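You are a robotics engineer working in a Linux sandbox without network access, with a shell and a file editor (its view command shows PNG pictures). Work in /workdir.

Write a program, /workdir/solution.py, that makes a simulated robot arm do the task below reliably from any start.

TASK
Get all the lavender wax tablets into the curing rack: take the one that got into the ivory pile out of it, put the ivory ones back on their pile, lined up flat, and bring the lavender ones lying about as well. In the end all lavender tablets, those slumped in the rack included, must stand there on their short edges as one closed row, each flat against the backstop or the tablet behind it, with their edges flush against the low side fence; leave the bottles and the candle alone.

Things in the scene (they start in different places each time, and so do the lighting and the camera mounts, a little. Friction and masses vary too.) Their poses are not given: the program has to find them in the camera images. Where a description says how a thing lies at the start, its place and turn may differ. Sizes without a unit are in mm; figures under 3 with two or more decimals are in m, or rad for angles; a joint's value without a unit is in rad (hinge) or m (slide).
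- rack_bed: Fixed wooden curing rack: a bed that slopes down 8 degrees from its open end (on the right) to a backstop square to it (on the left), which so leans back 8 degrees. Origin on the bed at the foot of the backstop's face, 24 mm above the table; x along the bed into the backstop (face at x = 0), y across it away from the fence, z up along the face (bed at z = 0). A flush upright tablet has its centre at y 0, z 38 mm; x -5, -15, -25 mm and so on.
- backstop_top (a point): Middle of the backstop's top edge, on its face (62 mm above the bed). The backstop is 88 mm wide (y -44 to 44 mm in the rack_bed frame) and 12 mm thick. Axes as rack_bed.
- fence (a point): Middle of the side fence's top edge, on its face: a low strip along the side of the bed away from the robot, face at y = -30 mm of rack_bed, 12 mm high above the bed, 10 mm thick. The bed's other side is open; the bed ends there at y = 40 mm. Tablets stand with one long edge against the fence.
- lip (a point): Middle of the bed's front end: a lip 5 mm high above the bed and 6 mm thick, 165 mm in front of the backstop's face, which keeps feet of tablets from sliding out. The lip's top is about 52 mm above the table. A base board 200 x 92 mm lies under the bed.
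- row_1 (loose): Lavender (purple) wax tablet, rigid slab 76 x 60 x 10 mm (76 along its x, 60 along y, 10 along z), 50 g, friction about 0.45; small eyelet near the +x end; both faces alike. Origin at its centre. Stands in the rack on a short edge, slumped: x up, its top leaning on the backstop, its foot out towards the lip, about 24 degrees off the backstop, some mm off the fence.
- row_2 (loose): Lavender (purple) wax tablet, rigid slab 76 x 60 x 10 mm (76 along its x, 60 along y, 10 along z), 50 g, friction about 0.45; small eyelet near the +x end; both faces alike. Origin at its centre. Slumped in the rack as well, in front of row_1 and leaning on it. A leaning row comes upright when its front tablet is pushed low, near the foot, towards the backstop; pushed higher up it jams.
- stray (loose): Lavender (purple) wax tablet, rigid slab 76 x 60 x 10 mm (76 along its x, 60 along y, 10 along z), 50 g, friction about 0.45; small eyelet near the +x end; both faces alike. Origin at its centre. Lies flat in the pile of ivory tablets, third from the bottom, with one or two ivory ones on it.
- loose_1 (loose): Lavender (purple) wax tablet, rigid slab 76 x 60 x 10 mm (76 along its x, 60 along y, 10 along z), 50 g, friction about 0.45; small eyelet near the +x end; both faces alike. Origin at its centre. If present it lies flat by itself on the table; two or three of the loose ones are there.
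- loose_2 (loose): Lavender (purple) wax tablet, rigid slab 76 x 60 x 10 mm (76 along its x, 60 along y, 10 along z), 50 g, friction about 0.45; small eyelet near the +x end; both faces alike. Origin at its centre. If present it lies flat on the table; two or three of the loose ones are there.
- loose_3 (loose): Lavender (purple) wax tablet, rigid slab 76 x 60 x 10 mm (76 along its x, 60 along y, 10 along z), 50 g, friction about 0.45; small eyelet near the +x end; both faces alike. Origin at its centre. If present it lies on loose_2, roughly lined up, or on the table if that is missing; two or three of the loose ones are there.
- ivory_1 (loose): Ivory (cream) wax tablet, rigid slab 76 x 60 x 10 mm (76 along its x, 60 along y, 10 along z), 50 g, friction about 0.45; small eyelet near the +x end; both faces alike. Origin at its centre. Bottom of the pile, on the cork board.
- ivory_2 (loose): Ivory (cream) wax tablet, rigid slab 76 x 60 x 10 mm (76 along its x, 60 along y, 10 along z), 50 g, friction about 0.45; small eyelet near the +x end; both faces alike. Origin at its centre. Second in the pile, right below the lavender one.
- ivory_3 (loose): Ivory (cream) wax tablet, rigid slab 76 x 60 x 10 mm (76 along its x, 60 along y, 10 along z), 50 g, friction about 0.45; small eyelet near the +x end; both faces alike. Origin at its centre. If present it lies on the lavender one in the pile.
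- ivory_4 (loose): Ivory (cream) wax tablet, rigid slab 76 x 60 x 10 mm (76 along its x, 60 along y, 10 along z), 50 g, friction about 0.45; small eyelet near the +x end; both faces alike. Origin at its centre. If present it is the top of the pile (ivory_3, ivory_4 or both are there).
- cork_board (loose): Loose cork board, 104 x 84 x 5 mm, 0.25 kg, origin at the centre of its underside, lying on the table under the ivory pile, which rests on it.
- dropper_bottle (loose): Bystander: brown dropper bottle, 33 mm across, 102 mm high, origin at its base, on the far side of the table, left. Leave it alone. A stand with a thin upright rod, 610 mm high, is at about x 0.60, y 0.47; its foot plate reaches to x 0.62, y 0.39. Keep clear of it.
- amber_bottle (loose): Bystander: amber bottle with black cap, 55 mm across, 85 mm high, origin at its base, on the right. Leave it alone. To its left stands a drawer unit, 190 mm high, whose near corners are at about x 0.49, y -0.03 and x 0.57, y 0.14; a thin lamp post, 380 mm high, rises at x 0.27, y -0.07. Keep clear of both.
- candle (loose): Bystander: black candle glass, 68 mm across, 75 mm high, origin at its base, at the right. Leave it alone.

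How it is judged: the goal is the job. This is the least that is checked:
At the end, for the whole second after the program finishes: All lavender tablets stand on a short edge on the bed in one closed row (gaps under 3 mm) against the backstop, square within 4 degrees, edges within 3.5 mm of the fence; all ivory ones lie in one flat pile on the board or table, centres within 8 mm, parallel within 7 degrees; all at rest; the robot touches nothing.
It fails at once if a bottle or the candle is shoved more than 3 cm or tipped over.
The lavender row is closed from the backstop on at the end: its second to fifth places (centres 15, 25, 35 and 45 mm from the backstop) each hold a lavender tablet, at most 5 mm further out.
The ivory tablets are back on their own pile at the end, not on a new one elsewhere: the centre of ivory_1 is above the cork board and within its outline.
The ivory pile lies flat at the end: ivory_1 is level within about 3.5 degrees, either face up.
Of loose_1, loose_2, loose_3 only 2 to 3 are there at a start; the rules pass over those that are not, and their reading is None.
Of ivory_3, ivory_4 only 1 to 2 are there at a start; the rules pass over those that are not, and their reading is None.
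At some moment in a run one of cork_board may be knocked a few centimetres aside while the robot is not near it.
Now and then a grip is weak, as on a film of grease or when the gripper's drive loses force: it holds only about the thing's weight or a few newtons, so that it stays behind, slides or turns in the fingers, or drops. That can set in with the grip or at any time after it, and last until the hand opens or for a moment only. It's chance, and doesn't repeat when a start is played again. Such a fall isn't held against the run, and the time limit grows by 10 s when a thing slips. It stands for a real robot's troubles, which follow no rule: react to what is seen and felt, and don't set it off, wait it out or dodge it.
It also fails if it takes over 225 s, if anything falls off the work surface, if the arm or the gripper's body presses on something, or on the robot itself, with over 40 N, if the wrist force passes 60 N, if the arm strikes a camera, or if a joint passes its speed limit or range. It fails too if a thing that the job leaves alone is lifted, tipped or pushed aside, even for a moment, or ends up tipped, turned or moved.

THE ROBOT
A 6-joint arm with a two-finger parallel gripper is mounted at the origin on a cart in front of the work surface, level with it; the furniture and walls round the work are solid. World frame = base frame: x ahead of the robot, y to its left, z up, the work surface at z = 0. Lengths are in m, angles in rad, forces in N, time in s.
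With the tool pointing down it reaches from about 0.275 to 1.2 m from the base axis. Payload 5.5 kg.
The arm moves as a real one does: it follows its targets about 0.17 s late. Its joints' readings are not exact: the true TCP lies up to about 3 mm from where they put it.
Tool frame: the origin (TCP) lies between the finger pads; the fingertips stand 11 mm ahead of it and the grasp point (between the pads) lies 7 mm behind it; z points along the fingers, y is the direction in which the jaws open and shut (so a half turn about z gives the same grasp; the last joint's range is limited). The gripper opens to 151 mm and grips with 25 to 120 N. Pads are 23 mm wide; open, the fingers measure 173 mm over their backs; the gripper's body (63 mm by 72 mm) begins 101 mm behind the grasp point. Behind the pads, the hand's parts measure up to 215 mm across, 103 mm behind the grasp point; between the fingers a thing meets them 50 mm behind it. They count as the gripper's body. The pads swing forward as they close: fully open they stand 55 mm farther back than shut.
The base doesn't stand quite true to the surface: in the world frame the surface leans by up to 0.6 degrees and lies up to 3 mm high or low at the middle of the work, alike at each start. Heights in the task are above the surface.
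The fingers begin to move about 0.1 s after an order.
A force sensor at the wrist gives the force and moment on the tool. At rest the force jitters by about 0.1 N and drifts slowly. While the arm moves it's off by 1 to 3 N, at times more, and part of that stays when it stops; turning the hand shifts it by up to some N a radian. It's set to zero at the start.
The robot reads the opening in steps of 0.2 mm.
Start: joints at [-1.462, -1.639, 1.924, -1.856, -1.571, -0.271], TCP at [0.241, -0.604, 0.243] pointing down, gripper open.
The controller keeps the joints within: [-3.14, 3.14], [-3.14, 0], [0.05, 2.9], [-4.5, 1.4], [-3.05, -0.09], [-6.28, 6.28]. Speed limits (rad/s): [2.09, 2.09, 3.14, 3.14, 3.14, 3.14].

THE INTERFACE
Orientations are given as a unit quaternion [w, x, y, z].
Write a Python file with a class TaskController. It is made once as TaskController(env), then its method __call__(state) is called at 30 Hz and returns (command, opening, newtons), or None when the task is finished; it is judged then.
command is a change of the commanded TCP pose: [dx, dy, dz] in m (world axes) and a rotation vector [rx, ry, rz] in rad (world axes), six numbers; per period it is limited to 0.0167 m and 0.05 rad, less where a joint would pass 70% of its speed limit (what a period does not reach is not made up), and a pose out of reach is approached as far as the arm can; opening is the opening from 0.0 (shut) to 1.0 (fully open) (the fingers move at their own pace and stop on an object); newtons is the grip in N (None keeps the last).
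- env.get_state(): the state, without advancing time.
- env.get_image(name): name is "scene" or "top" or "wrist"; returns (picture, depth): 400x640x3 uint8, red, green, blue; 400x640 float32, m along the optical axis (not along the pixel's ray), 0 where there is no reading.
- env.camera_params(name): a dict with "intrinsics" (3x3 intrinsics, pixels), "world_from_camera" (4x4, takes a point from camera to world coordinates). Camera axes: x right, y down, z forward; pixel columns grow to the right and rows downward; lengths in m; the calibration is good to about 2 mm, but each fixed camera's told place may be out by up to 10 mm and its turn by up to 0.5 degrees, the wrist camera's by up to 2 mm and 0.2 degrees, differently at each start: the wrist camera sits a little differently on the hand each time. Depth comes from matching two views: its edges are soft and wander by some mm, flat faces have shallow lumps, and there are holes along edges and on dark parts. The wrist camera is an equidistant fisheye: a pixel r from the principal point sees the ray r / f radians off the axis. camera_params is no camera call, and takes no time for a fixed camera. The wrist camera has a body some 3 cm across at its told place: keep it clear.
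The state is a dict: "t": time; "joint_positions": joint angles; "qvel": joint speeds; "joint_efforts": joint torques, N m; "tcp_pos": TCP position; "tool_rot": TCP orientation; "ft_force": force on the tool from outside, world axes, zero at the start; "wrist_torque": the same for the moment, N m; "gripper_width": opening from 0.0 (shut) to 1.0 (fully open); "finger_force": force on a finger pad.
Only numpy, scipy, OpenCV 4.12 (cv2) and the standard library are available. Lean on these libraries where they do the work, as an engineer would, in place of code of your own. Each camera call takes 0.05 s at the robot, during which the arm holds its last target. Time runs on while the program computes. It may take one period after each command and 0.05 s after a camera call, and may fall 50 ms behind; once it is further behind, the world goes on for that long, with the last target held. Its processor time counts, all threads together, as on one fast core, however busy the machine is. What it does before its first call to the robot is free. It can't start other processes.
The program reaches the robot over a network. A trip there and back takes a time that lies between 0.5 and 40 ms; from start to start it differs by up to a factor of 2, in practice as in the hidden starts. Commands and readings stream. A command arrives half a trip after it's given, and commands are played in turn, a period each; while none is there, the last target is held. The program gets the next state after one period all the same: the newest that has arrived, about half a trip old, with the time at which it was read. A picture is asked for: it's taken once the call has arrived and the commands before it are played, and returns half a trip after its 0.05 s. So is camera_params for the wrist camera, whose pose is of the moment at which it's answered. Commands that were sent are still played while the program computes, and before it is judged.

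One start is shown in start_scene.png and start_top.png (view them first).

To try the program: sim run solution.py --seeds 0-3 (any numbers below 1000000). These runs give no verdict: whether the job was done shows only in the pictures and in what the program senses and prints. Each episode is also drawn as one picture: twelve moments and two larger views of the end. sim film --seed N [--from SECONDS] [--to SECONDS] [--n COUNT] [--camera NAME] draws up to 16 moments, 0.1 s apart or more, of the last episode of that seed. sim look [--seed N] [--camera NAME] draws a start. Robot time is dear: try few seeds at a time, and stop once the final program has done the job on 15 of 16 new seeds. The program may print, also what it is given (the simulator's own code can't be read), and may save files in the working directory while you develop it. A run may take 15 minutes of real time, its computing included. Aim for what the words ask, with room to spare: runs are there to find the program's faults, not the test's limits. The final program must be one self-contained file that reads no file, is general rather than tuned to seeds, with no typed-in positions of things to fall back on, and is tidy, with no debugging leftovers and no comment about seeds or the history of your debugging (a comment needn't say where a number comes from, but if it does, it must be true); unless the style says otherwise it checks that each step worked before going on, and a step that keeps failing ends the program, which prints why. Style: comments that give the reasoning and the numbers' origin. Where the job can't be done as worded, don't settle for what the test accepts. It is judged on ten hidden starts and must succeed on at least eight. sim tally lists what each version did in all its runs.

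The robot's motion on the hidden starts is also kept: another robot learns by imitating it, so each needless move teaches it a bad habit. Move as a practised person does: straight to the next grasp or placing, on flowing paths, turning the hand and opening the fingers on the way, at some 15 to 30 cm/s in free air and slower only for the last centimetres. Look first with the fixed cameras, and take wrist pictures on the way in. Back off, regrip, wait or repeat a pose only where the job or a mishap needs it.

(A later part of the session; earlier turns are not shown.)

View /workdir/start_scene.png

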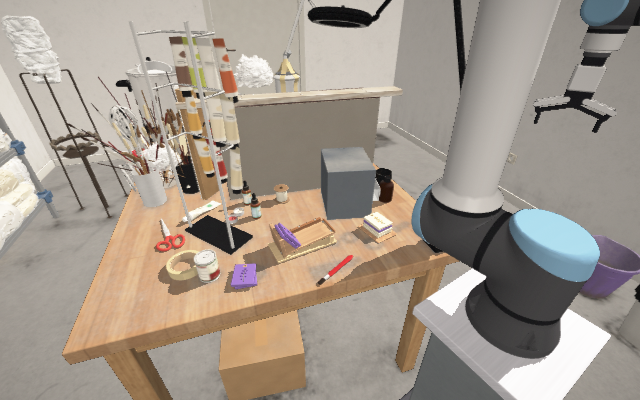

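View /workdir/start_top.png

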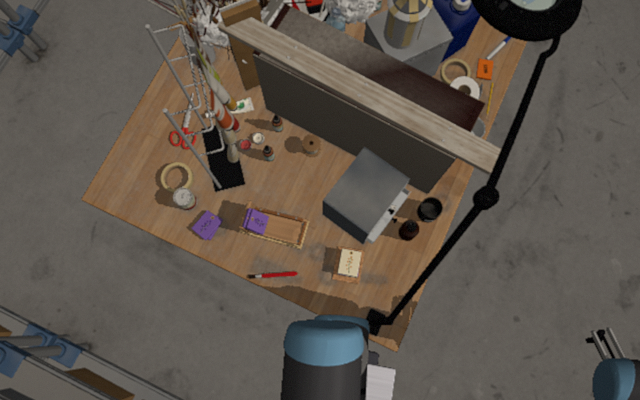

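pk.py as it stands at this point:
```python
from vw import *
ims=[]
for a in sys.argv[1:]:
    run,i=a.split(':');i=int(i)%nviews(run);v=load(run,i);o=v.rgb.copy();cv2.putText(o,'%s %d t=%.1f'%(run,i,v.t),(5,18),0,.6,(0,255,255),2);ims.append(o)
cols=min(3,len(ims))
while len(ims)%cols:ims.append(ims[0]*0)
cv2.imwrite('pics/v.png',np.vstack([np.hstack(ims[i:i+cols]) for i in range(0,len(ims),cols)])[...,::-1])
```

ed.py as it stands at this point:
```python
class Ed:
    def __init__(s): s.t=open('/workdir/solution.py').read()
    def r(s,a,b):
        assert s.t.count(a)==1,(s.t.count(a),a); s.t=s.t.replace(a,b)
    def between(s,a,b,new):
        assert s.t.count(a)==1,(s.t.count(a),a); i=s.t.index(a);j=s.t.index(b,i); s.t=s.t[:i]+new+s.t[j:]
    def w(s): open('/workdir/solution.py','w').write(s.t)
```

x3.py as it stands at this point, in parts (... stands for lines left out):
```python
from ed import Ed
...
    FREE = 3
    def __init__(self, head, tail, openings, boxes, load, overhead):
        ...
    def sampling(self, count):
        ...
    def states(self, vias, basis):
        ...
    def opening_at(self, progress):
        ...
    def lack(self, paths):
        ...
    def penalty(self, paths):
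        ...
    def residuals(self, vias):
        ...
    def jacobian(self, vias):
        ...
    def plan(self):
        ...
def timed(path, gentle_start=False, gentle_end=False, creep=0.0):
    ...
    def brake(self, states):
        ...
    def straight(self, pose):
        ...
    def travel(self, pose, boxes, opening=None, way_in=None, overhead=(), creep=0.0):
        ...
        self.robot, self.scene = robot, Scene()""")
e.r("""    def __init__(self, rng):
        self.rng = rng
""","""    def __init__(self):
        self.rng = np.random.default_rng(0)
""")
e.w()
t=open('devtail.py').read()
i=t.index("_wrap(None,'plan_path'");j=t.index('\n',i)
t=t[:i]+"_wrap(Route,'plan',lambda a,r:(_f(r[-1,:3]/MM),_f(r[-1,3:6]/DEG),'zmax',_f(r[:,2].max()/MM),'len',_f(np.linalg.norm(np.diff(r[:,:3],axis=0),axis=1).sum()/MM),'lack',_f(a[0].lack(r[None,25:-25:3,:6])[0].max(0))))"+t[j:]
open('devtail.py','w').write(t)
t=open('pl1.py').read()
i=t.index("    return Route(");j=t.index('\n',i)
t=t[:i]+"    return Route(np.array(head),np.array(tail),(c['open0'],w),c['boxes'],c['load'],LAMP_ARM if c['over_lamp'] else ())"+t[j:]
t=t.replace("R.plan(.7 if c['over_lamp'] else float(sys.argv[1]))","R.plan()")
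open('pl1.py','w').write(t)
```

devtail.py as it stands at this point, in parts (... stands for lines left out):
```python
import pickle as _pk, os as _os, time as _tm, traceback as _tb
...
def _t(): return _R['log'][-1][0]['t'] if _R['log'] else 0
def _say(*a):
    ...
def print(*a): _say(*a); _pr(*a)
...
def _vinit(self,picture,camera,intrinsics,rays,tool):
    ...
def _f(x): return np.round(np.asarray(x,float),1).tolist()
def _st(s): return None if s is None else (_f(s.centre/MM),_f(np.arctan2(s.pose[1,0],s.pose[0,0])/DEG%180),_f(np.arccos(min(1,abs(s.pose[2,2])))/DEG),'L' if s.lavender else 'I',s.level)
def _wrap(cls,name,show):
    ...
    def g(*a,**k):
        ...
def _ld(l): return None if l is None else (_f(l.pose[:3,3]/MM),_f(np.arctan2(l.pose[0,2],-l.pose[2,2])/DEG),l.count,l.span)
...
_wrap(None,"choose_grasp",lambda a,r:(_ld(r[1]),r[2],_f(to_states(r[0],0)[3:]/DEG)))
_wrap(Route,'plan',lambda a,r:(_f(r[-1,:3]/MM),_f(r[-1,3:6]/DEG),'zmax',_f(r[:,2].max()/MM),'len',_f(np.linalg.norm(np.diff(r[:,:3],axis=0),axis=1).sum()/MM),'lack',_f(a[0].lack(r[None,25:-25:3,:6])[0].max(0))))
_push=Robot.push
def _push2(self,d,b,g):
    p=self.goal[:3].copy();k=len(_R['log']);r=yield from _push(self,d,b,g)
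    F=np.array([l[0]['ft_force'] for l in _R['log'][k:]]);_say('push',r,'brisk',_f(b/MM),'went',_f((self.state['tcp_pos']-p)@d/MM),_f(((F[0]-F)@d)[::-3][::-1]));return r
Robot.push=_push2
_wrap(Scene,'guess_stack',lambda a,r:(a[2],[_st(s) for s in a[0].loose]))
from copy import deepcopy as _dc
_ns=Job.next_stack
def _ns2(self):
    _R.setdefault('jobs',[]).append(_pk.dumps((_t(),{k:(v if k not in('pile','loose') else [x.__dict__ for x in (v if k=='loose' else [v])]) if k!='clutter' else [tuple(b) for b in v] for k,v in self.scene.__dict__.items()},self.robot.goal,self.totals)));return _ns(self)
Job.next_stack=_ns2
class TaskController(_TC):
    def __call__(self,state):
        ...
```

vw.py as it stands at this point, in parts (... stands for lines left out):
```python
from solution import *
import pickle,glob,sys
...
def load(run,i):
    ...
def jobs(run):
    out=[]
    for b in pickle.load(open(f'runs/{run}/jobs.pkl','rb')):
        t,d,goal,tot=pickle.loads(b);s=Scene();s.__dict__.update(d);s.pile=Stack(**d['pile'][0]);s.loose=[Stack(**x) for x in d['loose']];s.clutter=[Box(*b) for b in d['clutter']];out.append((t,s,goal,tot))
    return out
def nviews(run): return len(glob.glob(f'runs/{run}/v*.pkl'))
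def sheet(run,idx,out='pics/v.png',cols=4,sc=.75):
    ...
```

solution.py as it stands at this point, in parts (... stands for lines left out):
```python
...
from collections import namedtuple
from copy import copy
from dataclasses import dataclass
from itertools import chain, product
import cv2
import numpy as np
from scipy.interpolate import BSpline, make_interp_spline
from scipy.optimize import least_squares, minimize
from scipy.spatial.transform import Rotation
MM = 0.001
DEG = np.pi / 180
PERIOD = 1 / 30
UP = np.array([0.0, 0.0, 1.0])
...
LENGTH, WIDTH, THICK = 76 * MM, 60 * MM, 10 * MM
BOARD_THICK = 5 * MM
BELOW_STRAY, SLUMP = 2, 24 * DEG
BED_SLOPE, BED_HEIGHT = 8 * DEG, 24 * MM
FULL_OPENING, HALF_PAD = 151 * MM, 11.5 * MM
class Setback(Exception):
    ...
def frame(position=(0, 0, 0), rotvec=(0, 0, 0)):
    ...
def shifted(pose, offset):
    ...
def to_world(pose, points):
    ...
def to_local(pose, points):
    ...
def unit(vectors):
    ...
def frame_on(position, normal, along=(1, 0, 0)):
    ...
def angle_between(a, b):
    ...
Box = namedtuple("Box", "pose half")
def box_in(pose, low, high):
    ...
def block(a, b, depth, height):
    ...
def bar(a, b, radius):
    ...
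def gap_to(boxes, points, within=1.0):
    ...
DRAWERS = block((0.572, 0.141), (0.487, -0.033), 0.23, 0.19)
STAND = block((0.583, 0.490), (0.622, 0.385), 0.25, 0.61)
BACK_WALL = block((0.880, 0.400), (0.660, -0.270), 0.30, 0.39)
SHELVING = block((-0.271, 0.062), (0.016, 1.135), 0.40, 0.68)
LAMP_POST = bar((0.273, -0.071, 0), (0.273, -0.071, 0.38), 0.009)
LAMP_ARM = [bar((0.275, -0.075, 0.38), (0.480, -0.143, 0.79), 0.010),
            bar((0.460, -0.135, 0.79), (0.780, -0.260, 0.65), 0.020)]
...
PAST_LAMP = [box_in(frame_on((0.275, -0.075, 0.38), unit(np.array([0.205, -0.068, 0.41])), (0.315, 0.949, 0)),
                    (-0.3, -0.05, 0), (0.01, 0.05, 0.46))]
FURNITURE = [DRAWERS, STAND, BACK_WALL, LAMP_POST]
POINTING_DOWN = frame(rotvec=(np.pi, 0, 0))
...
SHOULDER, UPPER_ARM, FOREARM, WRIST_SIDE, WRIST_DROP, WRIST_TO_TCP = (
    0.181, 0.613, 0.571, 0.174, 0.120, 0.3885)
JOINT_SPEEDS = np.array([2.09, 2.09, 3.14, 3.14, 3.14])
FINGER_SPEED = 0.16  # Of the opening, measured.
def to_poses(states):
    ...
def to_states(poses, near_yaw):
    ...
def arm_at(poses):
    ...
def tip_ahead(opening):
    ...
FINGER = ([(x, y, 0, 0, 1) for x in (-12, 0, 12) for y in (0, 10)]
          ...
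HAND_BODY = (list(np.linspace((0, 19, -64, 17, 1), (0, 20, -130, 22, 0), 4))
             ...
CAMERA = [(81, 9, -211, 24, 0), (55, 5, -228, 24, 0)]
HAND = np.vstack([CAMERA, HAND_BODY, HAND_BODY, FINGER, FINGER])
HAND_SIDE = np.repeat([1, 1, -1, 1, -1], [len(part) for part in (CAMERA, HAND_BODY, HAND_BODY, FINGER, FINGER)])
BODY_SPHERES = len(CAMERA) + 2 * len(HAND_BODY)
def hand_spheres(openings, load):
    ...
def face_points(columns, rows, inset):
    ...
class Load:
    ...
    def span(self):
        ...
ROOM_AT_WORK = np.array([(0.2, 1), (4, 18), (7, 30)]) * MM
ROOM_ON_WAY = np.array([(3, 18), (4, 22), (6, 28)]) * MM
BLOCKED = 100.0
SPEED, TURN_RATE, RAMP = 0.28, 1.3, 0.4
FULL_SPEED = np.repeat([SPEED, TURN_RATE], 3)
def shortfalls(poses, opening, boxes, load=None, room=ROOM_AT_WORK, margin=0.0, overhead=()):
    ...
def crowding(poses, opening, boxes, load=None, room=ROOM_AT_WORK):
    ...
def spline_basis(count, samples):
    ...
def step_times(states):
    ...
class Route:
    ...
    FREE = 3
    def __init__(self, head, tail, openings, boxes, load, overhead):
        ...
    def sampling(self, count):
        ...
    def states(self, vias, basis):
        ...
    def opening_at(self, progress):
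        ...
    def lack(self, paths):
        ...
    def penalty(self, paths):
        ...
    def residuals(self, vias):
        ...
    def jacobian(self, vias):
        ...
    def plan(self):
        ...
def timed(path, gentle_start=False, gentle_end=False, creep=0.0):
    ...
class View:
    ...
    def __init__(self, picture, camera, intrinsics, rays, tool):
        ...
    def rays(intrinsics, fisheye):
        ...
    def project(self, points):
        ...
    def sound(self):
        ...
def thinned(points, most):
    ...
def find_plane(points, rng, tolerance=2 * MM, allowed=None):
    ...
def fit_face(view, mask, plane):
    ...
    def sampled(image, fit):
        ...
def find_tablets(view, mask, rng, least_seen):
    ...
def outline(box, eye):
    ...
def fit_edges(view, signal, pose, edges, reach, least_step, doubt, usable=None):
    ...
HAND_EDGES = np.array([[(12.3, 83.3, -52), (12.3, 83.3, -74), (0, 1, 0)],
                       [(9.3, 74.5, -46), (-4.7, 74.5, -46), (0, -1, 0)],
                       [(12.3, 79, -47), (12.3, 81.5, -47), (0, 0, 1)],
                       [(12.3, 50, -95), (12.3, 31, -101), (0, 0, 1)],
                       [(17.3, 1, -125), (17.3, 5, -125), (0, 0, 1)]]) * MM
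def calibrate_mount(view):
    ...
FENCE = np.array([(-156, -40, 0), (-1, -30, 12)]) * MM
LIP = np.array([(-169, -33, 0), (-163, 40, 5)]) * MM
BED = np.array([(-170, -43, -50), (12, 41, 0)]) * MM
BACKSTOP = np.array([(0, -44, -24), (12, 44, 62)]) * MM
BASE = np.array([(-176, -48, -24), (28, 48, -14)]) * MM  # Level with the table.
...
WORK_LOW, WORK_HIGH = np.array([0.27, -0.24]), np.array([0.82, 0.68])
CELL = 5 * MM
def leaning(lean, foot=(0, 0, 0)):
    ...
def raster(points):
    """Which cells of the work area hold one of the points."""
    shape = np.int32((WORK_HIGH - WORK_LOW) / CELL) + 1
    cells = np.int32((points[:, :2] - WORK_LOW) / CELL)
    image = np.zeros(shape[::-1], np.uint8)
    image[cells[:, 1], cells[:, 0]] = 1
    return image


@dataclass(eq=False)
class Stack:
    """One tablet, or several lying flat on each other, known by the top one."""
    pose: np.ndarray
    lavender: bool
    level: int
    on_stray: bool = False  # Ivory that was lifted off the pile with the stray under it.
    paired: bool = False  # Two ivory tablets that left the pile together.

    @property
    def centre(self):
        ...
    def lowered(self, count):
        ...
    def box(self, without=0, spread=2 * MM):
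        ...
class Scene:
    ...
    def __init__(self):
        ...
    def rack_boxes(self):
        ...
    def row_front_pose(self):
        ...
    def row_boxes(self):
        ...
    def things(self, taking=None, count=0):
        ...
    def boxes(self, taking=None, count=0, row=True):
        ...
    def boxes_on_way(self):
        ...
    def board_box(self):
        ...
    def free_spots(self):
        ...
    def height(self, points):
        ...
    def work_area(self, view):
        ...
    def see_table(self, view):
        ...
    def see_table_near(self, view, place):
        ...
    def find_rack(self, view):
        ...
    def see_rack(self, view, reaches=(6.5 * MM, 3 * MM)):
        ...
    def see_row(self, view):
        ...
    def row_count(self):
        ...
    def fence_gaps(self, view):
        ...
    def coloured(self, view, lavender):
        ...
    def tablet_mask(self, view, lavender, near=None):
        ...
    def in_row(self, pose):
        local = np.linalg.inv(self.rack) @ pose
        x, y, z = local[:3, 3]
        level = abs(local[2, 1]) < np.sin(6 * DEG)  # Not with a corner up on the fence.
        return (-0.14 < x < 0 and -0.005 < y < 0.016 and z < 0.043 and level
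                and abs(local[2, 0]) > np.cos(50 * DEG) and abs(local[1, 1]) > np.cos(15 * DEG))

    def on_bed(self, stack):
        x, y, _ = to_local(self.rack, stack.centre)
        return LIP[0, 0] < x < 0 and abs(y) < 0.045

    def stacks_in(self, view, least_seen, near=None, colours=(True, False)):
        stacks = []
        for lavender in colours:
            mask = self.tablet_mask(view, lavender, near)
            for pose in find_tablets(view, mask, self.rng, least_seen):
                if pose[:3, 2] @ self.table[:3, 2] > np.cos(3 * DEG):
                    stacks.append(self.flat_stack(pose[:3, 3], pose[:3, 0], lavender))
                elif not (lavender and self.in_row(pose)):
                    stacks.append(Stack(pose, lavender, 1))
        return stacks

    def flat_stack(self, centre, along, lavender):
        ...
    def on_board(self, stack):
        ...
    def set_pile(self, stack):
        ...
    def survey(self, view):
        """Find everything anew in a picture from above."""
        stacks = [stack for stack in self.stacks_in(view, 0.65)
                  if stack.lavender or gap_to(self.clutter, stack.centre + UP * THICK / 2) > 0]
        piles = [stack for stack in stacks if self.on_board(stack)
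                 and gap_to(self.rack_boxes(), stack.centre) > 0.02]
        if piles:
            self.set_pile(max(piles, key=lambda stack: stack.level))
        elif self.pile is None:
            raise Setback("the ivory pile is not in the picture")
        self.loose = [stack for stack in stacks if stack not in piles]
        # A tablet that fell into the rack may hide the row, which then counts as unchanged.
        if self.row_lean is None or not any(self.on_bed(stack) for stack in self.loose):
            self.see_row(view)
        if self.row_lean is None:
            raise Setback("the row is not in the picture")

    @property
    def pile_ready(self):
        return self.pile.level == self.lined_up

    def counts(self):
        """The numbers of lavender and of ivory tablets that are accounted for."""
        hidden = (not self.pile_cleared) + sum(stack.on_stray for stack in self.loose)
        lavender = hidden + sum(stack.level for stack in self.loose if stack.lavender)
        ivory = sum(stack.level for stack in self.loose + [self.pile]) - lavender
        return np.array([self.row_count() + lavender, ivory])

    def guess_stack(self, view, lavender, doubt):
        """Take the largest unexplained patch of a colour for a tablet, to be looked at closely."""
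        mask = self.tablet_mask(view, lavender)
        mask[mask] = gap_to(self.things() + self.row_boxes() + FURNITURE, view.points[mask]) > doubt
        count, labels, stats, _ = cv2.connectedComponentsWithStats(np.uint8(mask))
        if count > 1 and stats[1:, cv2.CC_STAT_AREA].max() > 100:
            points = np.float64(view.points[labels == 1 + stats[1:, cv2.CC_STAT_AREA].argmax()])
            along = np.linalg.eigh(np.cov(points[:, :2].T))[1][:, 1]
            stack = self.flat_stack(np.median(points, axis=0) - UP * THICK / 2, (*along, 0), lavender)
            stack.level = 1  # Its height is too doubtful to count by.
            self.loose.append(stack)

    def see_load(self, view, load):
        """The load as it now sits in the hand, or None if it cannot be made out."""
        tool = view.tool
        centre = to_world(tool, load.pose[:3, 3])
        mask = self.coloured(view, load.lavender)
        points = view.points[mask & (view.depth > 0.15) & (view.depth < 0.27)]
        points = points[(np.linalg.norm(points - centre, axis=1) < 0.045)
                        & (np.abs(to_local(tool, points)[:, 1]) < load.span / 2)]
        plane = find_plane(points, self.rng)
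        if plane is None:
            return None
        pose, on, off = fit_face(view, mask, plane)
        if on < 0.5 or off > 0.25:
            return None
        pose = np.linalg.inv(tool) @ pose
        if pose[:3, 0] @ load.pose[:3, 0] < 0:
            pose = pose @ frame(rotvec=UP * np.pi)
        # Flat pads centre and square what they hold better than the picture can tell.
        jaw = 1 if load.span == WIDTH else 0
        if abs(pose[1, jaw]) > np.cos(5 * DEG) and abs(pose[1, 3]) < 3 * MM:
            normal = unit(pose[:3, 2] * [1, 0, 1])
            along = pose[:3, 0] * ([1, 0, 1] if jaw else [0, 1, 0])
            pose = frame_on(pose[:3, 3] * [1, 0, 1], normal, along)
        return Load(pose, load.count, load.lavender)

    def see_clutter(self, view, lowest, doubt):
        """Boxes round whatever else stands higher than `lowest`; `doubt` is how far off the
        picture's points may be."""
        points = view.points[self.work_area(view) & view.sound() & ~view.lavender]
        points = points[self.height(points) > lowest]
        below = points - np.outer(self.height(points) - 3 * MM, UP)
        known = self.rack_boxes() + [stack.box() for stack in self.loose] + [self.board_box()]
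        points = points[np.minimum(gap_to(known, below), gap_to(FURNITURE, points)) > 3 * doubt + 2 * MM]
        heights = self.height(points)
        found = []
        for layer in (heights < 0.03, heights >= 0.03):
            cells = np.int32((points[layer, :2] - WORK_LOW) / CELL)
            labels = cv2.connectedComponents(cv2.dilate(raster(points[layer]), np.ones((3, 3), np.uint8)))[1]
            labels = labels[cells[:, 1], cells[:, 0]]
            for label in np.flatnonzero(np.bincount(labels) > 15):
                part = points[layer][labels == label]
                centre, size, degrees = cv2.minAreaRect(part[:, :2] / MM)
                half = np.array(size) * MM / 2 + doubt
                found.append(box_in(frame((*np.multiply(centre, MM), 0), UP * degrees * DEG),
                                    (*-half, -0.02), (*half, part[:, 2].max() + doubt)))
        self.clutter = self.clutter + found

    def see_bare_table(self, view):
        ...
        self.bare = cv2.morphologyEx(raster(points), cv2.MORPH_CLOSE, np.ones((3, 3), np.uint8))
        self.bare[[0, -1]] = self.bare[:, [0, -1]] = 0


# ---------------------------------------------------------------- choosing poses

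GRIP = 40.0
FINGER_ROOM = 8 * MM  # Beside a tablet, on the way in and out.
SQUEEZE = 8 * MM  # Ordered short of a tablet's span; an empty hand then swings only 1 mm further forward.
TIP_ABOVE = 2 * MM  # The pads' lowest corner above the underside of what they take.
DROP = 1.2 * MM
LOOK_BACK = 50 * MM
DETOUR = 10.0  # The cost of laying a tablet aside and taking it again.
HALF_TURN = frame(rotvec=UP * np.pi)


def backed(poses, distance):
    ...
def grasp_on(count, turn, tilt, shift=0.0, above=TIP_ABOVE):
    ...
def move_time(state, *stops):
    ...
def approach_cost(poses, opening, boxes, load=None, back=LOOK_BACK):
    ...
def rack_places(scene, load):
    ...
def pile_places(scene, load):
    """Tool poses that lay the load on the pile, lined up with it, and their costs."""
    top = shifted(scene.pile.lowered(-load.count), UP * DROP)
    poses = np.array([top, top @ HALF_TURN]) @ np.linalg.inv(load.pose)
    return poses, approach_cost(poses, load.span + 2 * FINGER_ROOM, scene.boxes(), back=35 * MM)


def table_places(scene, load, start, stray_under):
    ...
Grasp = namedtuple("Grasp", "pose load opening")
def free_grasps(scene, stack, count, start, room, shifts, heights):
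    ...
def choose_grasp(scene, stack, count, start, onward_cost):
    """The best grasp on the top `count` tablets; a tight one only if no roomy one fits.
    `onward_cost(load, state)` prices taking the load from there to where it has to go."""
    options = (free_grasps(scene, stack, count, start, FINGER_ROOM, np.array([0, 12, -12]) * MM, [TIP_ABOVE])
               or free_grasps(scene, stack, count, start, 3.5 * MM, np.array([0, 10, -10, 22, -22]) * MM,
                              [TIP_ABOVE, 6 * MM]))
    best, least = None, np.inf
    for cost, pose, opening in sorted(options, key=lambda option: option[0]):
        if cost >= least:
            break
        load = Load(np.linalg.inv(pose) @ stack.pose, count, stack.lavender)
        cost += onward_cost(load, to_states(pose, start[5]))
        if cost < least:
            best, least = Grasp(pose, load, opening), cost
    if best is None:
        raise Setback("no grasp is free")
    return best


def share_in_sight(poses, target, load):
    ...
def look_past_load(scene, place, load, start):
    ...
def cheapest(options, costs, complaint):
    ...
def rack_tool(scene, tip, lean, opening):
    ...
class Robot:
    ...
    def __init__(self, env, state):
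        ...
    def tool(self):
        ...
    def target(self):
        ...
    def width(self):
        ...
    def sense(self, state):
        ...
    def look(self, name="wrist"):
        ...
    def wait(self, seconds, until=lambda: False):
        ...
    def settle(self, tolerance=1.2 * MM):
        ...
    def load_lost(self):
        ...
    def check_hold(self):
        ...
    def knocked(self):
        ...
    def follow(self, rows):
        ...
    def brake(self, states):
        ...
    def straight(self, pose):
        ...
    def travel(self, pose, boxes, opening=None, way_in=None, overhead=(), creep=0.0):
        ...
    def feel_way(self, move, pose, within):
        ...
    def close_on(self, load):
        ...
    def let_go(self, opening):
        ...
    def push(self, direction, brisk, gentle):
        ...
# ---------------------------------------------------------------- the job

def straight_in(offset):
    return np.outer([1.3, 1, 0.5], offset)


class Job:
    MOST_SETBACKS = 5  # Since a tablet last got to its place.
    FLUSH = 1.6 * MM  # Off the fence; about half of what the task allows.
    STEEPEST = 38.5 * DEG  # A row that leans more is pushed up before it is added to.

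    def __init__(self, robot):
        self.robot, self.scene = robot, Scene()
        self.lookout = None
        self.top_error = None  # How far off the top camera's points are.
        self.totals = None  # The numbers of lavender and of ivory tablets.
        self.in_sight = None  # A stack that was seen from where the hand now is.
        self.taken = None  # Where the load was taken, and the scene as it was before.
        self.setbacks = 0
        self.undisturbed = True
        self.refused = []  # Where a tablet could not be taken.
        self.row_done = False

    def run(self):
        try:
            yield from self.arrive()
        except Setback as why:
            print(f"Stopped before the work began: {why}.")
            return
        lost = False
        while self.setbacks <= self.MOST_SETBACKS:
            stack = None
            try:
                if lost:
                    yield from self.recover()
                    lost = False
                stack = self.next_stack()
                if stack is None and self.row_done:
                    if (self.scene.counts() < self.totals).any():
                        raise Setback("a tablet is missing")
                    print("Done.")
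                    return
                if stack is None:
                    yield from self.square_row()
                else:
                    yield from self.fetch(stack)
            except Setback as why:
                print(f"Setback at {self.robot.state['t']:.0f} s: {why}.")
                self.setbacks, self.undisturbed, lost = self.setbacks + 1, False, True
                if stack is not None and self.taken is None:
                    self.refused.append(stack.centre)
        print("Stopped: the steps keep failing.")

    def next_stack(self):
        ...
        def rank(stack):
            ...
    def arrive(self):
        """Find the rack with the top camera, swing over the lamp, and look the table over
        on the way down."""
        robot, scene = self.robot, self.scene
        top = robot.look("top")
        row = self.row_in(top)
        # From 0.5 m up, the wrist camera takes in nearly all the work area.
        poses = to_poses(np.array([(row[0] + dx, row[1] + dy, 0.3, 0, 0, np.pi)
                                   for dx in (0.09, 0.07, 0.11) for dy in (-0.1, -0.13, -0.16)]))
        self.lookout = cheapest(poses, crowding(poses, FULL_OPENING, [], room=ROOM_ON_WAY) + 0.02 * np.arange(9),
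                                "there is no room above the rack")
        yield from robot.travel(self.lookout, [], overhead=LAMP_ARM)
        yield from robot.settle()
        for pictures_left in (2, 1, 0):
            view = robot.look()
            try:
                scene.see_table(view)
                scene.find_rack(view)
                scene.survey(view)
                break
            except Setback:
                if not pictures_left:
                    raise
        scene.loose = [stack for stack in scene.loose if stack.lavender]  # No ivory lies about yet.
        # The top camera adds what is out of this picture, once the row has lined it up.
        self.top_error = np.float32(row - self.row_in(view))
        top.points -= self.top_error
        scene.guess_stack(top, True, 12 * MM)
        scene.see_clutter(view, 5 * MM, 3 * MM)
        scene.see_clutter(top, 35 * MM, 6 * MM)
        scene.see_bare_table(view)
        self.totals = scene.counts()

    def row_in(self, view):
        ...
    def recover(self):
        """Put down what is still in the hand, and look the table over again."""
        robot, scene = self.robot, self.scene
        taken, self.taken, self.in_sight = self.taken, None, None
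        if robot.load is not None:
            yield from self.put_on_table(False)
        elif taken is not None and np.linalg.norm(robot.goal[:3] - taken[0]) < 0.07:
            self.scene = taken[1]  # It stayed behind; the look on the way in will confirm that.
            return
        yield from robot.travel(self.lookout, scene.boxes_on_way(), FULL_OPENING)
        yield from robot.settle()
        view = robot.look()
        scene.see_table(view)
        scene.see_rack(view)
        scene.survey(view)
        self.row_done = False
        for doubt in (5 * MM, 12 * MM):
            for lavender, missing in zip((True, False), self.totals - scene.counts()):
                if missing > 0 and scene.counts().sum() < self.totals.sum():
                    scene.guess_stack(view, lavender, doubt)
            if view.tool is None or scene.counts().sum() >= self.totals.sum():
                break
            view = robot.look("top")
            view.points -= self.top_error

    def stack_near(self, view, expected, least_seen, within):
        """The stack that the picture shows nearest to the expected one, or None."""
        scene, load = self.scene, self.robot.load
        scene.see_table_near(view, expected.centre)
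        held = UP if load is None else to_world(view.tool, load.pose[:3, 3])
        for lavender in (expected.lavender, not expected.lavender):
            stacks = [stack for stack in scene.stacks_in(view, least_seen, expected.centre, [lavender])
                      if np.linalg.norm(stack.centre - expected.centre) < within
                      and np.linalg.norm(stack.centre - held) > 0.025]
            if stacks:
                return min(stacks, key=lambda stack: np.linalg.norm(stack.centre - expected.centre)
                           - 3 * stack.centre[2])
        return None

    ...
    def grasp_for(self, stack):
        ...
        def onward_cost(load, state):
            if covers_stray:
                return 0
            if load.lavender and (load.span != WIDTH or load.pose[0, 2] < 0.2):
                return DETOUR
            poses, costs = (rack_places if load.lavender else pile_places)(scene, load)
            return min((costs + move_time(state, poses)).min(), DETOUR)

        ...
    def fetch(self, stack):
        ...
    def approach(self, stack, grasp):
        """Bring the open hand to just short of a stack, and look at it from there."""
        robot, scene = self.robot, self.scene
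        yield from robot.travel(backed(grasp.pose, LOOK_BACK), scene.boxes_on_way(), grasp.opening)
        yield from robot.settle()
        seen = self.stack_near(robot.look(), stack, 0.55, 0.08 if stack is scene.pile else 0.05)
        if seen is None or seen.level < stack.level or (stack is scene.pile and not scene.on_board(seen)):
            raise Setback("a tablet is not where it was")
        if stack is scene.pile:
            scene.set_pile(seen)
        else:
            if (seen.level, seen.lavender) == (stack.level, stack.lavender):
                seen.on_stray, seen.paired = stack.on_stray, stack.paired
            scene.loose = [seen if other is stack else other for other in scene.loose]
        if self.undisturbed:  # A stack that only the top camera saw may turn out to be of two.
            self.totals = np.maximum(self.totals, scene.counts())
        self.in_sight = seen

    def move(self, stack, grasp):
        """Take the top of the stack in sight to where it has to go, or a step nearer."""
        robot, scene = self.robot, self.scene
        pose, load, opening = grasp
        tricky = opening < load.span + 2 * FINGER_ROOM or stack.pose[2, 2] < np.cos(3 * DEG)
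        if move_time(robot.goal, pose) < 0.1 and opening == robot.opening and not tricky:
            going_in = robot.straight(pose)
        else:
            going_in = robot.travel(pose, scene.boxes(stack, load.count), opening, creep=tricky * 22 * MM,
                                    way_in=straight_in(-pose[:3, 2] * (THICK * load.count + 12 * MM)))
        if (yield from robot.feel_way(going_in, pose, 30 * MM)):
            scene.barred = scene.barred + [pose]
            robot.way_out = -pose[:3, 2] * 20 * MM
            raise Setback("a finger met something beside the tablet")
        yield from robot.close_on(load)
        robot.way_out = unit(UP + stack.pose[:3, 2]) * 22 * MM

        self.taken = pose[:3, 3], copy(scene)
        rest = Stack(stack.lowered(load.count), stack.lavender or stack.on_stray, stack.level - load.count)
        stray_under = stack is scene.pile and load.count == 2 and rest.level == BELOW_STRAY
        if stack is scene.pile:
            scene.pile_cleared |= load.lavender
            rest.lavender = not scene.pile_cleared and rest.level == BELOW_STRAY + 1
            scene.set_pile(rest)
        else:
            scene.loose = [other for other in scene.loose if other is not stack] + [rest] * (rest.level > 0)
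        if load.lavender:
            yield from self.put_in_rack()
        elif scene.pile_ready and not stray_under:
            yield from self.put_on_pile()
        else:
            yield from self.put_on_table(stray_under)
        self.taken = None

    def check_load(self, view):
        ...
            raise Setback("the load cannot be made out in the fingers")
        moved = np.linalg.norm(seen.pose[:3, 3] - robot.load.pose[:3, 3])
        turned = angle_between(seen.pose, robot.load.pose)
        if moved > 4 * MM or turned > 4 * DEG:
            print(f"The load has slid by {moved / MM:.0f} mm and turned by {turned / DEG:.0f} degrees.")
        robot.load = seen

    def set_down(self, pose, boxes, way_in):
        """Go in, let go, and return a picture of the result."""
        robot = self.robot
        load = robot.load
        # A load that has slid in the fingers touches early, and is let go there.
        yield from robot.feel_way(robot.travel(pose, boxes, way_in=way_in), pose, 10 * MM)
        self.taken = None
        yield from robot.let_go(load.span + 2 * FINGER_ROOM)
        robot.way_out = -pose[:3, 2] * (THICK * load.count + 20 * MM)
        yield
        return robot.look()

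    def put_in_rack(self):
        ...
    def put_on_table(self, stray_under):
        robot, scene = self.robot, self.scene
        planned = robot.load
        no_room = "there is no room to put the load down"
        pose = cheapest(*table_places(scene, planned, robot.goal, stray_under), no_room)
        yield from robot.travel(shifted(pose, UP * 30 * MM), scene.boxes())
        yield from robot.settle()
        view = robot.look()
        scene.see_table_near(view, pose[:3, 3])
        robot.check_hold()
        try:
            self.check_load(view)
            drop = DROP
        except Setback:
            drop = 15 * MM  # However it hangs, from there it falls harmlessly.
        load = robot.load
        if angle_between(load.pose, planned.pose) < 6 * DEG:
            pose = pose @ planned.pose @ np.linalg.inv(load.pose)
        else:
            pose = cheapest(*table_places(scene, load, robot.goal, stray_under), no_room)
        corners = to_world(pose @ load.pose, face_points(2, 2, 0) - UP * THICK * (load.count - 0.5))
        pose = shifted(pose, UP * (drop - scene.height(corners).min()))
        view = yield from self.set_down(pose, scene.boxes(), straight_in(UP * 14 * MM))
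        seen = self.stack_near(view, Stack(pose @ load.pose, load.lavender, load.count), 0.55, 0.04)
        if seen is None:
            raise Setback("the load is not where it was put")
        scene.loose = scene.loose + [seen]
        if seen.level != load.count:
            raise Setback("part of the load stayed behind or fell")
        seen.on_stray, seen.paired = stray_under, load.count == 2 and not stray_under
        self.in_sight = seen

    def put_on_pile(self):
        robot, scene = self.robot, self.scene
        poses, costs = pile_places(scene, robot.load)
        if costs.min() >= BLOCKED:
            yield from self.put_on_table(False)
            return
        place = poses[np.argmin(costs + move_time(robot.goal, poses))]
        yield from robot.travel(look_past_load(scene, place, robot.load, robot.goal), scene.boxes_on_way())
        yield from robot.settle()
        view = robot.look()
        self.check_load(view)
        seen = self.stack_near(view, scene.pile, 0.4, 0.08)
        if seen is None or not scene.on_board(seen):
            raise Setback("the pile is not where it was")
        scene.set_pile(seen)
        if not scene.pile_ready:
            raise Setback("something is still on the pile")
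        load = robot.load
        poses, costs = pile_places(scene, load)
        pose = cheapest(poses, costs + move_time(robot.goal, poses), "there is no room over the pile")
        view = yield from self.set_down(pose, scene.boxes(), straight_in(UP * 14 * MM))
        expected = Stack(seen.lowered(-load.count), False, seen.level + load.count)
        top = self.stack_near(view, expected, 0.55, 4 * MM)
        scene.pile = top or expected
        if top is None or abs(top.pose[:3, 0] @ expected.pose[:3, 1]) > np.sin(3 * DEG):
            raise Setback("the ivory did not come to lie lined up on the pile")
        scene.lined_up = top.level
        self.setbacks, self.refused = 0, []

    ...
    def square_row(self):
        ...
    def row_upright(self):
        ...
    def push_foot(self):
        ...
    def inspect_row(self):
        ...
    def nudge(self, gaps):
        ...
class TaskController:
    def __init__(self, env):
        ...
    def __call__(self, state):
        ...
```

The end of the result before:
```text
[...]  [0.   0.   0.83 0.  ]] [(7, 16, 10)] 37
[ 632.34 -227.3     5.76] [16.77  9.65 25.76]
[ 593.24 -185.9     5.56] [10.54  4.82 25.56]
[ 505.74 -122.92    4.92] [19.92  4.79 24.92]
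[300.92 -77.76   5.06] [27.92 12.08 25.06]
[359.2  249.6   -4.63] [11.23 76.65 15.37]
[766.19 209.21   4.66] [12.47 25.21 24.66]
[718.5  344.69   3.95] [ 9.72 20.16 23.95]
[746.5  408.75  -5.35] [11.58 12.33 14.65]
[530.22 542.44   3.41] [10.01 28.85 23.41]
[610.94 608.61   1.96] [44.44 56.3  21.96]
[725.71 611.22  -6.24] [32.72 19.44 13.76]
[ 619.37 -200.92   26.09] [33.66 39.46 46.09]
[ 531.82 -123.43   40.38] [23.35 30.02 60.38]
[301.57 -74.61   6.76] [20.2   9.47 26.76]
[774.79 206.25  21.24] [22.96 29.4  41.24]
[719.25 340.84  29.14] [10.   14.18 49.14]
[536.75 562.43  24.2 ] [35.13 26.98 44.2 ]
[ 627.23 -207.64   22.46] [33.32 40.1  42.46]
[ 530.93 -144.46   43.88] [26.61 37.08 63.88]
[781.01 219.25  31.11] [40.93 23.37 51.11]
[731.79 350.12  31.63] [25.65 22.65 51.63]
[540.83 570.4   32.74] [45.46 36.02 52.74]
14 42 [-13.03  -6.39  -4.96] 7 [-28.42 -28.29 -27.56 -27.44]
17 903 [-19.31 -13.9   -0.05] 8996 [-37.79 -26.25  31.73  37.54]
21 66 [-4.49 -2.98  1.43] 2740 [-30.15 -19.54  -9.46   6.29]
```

```bash
cd /workdir && cat > dr.py <<'E'
from vw import *
im=np.full((900,1200,3),255,np.uint8)
P=[]
for run in 'k14 s0 s7 s9 s10 s13 s15 s16 s17 k18'.split():
    for i in range(2,nviews(run)):
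        v=load(run,i)
        if v.tool is None: continue
        p=v.points[v.sound()&(v.depth>.17)&(v.depth<.33)];p=p[(p[:,0]>.45)&(p[:,0]<.65)&(p[:,1]>-.11)&(p[:,1]<.16)&(p[:,2]>.07)&(p[:,2]<.2)]
        if v.tool[1,3]<.2 and np.linalg.norm(v.tool[:2,3]-[.5,0])<.25:P.append(p[np.linalg.norm(p-v.tool[:3,3],axis=1)>.055])
P=np.vstack(P);print(len(P))
f=lambda p:np.int32(np.c_[(.17-p[:,1])*4000,(.66-p[:,0])*4000])
for lo,hi,c in((.17,.2,(200,200,200)),(.12,.17,(0,160,0)),(.07,.12,(255,0,0))):
    q=f(P[(P[:,2]>lo)&(P[:,2]<hi)]);im[q[:,1],q[:,0]]=c
h=DRAWERS.half;c=to_world(DRAWERS.pose,np.array([[1,1,0],[1,-1,0],[-1,-1,0],[-1,1,0]])*h);cv2.polylines(im,[f(c)],True,(0,0,255),1)
cv2.imwrite('pics/o.png',im)
E
python3 dr.py; python3 pk.py k14:17 k14:21 k14:14
```

View /workdir/pics/o.png

View /workdir/pics/v.png

```text
170030
```

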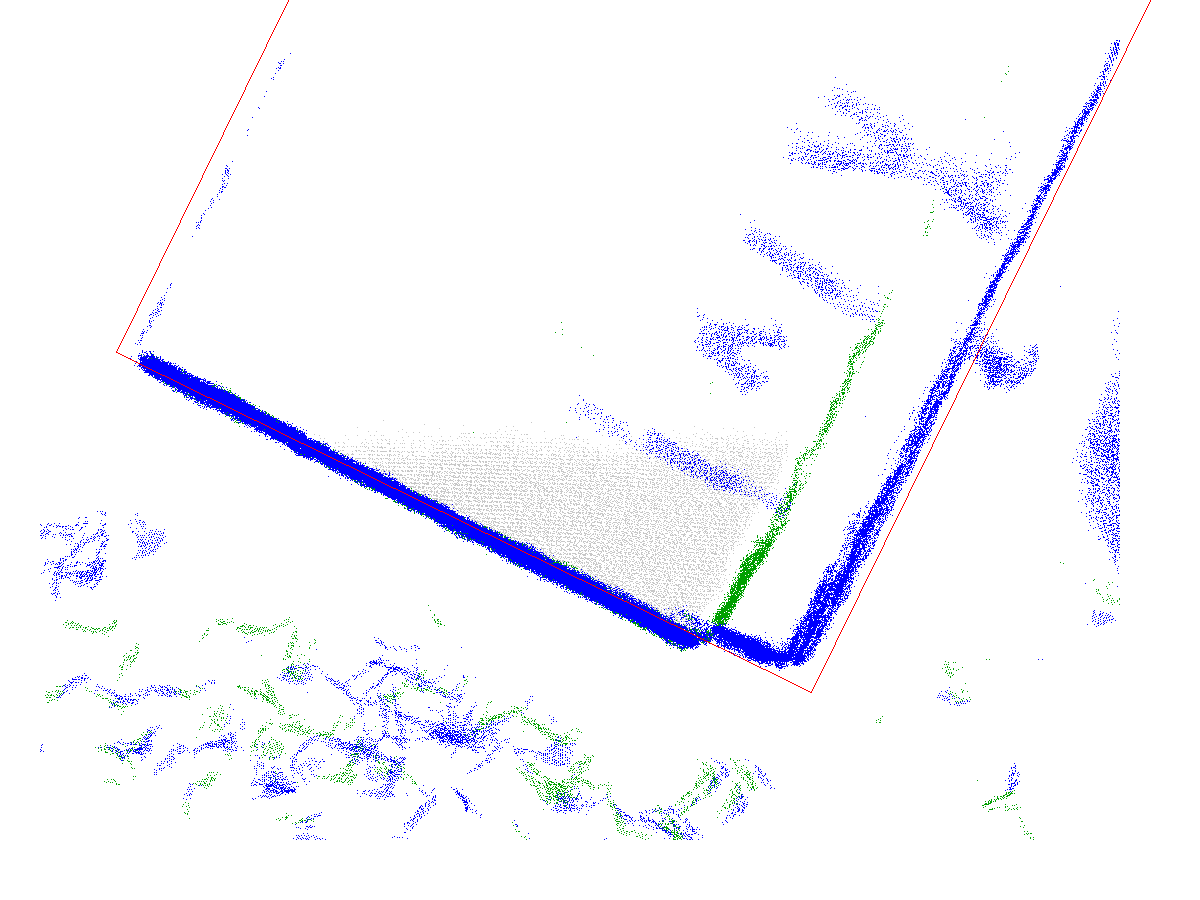

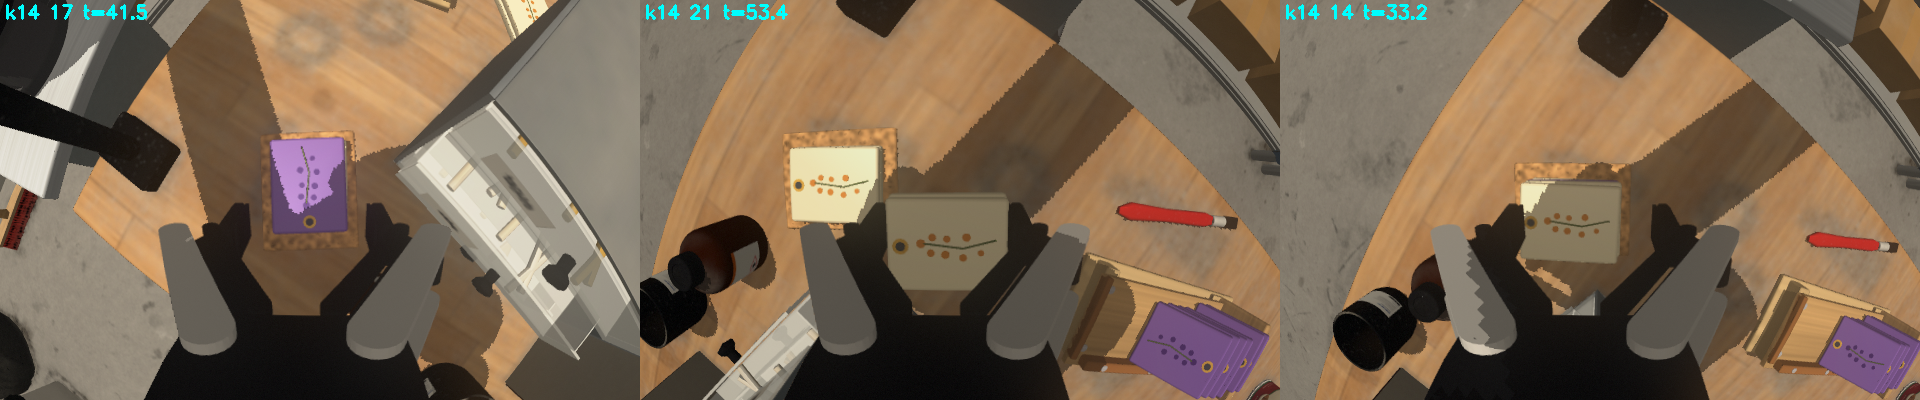

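```bash
cd /workdir && cat > x13.py <<'E'
from ed import Ed
e=Ed()
e.r('''        x, y, z = local[:3, 3]
        level =''','''        x, y, z = local[:3, 3]
        if x > -0.08 and abs(y) < 0.03 and 0.052 < z < 0.075 and local[2, 2] > np.cos(40 * DEG):
            return True  # The top edges of a long row look like a tablet's face.
        level =''')
e.r('''                if pose[:3, 2] @ self.table[:3, 2] > np.cos(3 * DEG):
                    stacks.append(self.flat_stack(pose[:3, 3], pose[:3, 0], lavender))
                elif not (lavender and self.in_row(pose)):
                    stacks.append(Stack(pose, lavender, 1))
''','''                stack = Stack(pose, lavender, 1)
                if pose[:3, 2] @ self.table[:3, 2] > np.cos(3 * DEG) and not self.on_bed(stack):
                    stack = self.flat_stack(pose[:3, 3], pose[:3, 0], lavender)
                if not (lavender and self.in_row(pose)):
                    stacks.append(stack)
''')
e.r("return LIP[0, 0] < x < 0 and abs(y) < 0.045","return LIP[0, 0] < x < BACKSTOP[1, 0] and abs(y) < 0.045")
e.r('''        piles = [stack for stack in stacks if self.on_board(stack)
                 and gap_to(self.rack_boxes(), stack.centre) > 0.02]
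''','''        piles = [stack for stack in stacks if self.on_board(stack)]
''')
e.r('''    paired: bool = False  # Two ivory tablets that left the pile together.
''','''    paired: bool = False  # Two ivory tablets that left the pile together.
    guessed: bool = False  # Only a patch of its colour was seen.
''')
e.between("    def counts(self):","    def see_load(",'''    def counts(self):
        """The numbers of lavender and of ivory tablets that are accounted for."""
        loose = [stack for stack in self.loose if not stack.guessed]
        lavender = (not self.pile_cleared) + sum(stack.level if stack.lavender else stack.on_stray for stack in loose)
        ivory = sum(stack.level for stack in loose + [self.pile]) - lavender
        return np.array([self.row_count() + lavender, ivory])

    def gap_in_plan(self, points):
        """The distance from the rack, the stacks and the board, seen from straight above."""
        known = self.rack_boxes() + [stack.box() for stack in self.loose] + [self.board_box()]
        return gap_to(known, points - np.outer(self.height(points) - 3 * MM, UP))

    def guess_stack(self, view, lavender):
        """Take the largest unexplained patch of a colour for a tablet, to be looked at closely.
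        Returns whether there was one."""
        mask = self.tablet_mask(view, lavender)
        points = view.points[mask]
        unexplained = gap_to(self.things() + self.row_boxes() + FURNITURE, points) > 5 * MM
        if view.tool is None:  # The top camera's points were seen to be up to 22 mm off.
            unexplained &= self.gap_in_plan(points) > 25 * MM
        mask[mask] = unexplained
        count, labels, stats, _ = cv2.connectedComponentsWithStats(np.uint8(mask))
        if count < 2 or stats[1:, cv2.CC_STAT_AREA].max() < 100:
            return False
        points = np.float64(view.points[labels == 1 + stats[1:, cv2.CC_STAT_AREA].argmax()])
        along = np.linalg.eigh(np.cov(points[:, :2].T))[1][:, 1]
        pose = self.flat_stack(np.median(points, axis=0) - UP * THICK / 2, (*along, 0), lavender).pose
        self.loose = self.loose + [Stack(pose, lavender, 1, guessed=True)]
        return True

''')
e.r('''        below = points - np.outer(self.height(points) - 3 * MM, UP)
        known = self.rack_boxes() + [stack.box() for stack in self.loose] + [self.board_box()]
        points = points[np.minimum(gap_to(known, below), gap_to(FURNITURE, points)) > 3 * doubt + 2 * MM]
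''','''        points = points[np.minimum(self.gap_in_plan(points), gap_to(FURNITURE, points)) > 3 * doubt + 2 * MM]
''')
e.r("        scene.guess_stack(top, True, 12 * MM)\n","        if not scene.guess_stack(view, True):\n            scene.guess_stack(top, True)\n")
e.between("        self.row_done = False\n        for doubt in","    def stack_near(",'''        self.row_done &= not scene.loose and self.row_upright()
        missing = self.totals - scene.counts()
        if missing.sum() > 0 and not scene.guess_stack(view, missing[0] > 0):
            top = robot.look("top")
            top.points -= self.top_error
            scene.guess_stack(top, missing[0] > 0)

''')
e.r("            scene.loose = [seen if other is stack else other for other in scene.loose]\n",
'''            scene.loose = [other for other in scene.loose if other is not stack
                           and np.linalg.norm(other.centre - seen.centre) > 0.015] + [seen]
''')
e.r("FINGER_ROOM = 8 * MM  # Beside a tablet, on the way in and out.\n","FINGER_ROOM = 8 * MM  # Beside a tablet, on the way in and out.\nTIGHT_ROOM = 3.5 * MM  # The same, where there is no more.\n")
e.r("return poses, approach_cost(poses, load.span + 2 * FINGER_ROOM, scene.boxes(), back=35 * MM)","return poses, approach_cost(poses, load.span + 2 * TIGHT_ROOM, scene.boxes(), back=35 * MM)")
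e.between('    options = (free_grasps(scene','    if best is None:','''    best, least = None, np.inf
    for choices in ((FINGER_ROOM, np.array([0, 12, -12]) * MM, [TIP_ABOVE]),
                    (TIGHT_ROOM, np.array([0, 10, -10, 22, -22]) * MM, [TIP_ABOVE, 6 * MM])):
        for cost, pose, opening in sorted(free_grasps(scene, stack, count, start, *choices), key=lambda row: row[0]):
            if cost >= least:
                break
            load = Load(np.linalg.inv(pose) @ stack.pose, count, stack.lavender)
            cost += onward_cost(load, to_states(pose, start[5]))
            if cost < least:
                best, least = Grasp(pose, load, opening), cost
        if least < BLOCKED:
            break
''')
e.r("a tight one only if no roomy one fits.","a tight one only if no roomy one will do.")
e.r('''            if covers_stray:
                return 0
            if load.lavender and (load.span != WIDTH or load.pose[0, 2] < 0.2):
                return DETOUR
            poses, costs = (rack_places if load.lavender else pile_places)(scene, load)
            return min((costs + move_time(state, poses)).min(), DETOUR)
''','''            if not load.lavender:
                if covers_stray or not scene.pile_ready:
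                    return 0
                poses, costs = pile_places(scene, load)
                return min((costs + move_time(state, poses)).min(), BLOCKED)
            if load.span != WIDTH or load.pose[0, 2] < 0.2:
                return DETOUR
            poses, costs = rack_places(scene, load)
            return min((costs + move_time(state, poses)).min(), DETOUR)
''')
e.r("def set_down(self, pose, boxes, way_in):","def set_down(self, pose, boxes, way_in, room=FINGER_ROOM):")
e.r("yield from robot.let_go(load.span + 2 * FINGER_ROOM)","yield from robot.let_go(load.span + 2 * room)")
e.r('''straight_in(UP * 14 * MM))
        expected''','''straight_in(UP * 14 * MM), TIGHT_ROOM)
        expected''')
e.r("    MOST_SETBACKS = 5  # Since a tablet last got to its place.\n","    PATIENCE = 7  # Setbacks and stops on the table since a tablet last got to its place.\n")
e.t=e.t.replace("self.setbacks","self.fruitless").replace("self.MOST_SETBACKS","self.PATIENCE")
e.r('''        planned = robot.load
        no_room''','''        planned = robot.load
        self.fruitless += 1
        no_room''')
e.w()
t=open('devtail.py').read().replace("lambda a,r:(a[2],[_st(s) for s in a[0].loose])","lambda a,r:(a[2],r,[_st(s) for s in a[0].loose[-1:] if r])");open('devtail.py','w').write(t)
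t=open('vw.py').read().replace("s.__dict__.update(d);","s.__dict__.update(d);");open('vw.py','w').write(t)
E
python3 x13.py && cat > sv2.py <<'E'
from vw import *
import solution as S
def st(s):return (np.round(s.centre*1e3).tolist(),'L' if s.lavender else 'I',s.level,'g'*s.guessed)
class R:
    def __init__(s,run):s.run=run;s.k=1
    def look(s,n='wrist'):return load(s.run,1 if n=='top' else 2)
    def travel(s,*a,**k):return iter(())
    settle=travel
for run in sys.argv[1:]:
    j=Job(R(run));list(j.arrive());print(run,j.totals,st(j.scene.pile),[st(s) for s in j.scene.loose],len(j.scene.clutter),j.top_error*1e3)
E
python3 sv2.py s0 s4 s5 s6 s7 s8 s9 s10 s11 s12 s13 s14 s15 s16 s17 s18 && python3 - <<'E'
from vw import *
for run,T in (('k14',58),('k18',74)):
    s=jobs(run)[-1][1]
    for i in range(nviews(run)):
        v=load(run,i)
        if v.t>T and v.tool is not None and v.tool[2,3]>.28: s.survey(v);print(run,i,s.pile.level,len(s.loose),s.counts())
E
```

```text
s0 [5 4] ([455.0, -85.0, 48.0], 'I', 5, '') [([661.0, 242.0, 11.0], 'L', 2, ''), ([407.0, 396.0, -0.0], 'L', 1, 'g')] 19 [ 2.06  3.24 -0.41]
s4 [6 4] ([426.0, 73.0, 48.0], 'I', 5, '') [([471.0, 498.0, 11.0], 'L', 2, ''), ([654.0, 244.0, 3.0], 'L', 1, '')] 19 [ -8.49   5.85 -17.41]
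s5 [5 3] ([444.0, 106.0, 37.0], 'I', 4, '') [([448.0, 488.0, 0.0], 'L', 1, ''), ([618.0, 263.0, 1.0], 'L', 1, '')] 18 [-4.6  -2.98 -1.64]
s6 [6 4] ([451.0, 81.0, 47.0], 'I', 5, '') [([486.0, 468.0, 10.0], 'L', 2, ''), ([659.0, 191.0, 2.0], 'L', 1, '')] 18 [-4.25  1.89 -1.01]
s7 [6 4] ([433.0, -33.0, 44.0], 'I', 5, '') [([502.0, 460.0, 7.0], 'L', 2, ''), ([611.0, 322.0, -3.0], 'L', 1, '')] 20 [-2.33  3.72  1.36]
s8 [5 3] ([423.0, 23.0, 38.0], 'I', 4, '') [([609.0, 280.0, 12.0], 'L', 2, '')] 20 [-3.52 -5.21 -7.54]
s9 [6 4] ([423.0, 63.0, 48.0], 'I', 5, '') [([460.0, 486.0, 11.0], 'L', 2, ''), ([640.0, 281.0, 2.0], 'L', 1, '')] 23 [11.54  6.88 -7.29]
s10 [5 4] ([422.0, 53.0, 47.0], 'I', 5, '') [([474.0, 472.0, 0.0], 'L', 1, ''), ([659.0, 245.0, 2.0], 'L', 1, '')] 19 [-2.7   9.6  -7.66]
s11 [5 3] ([432.0, 26.0, 35.0], 'I', 4, '') [([617.0, 258.0, 9.0], 'L', 2, '')] 21 [-19.11   1.2    4.87]
s12 [6 3] ([437.0, -93.0, 38.0], 'I', 4, '') [([470.0, 370.0, 11.0], 'L', 2, ''), ([597.0, 202.0, 2.0], 'L', 1, '')] 19 [-0.78 12.81 -6.05]
s13 [5 3] ([426.0, 28.0, 38.0], 'I', 4, '') [([461.0, 482.0, 11.0], 'L', 2, '')] 20 [6.46 7.48 2.16]
s14 [6 4] ([436.0, -38.0, 47.0], 'I', 5, '') [([447.0, 453.0, 9.0], 'L', 2, ''), ([616.0, 232.0, 1.0], 'L', 1, '')] 22 [ -7.35  13.87 -14.31]
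s15 [6 3] ([429.0, 52.0, 38.0], 'I', 4, '') [([476.0, 440.0, 1.0], 'L', 1, ''), ([603.0, 255.0, 13.0], 'L', 2, '')] 17 [-8.41  7.01 -2.07]
s16 [5 4] ([424.0, 90.0, 45.0], 'I', 5, '') [([428.0, 477.0, 8.0], 'L', 2, '')] 18 [-12.87  -9.12   3.27]
s17 [5 3] ([425.0, 57.0, 36.0], 'I', 4, '') [([498.0, 389.0, -0.0], 'L', 1, ''), ([626.0, 286.0, 0.0], 'L', 1, '')] 19 [-11.89   7.8   -8.44]
s18 [6 3] ([438.0, 53.0, 34.0], 'I', 4, '') [([513.0, 457.0, 7.0], 'L', 2, ''), ([676.0, 189.0, -1.0], 'L', 1, '')] 20 [ -2.44  10.36 -13.45]
k14 24 2 1 [6 4]
k14 25 2 1 [6 4]
k14 26 2 1 [6 4]
k14 27 2 1 [6 4]
k14 28 2 1 [6 4]
k18 27 3 0 [6 3]
k18 29 3 0 [6 3]
k18 32 3 0 [6 3]
k18 35 3 0 [6 3]
k18 37 3 0 [6 3]
```

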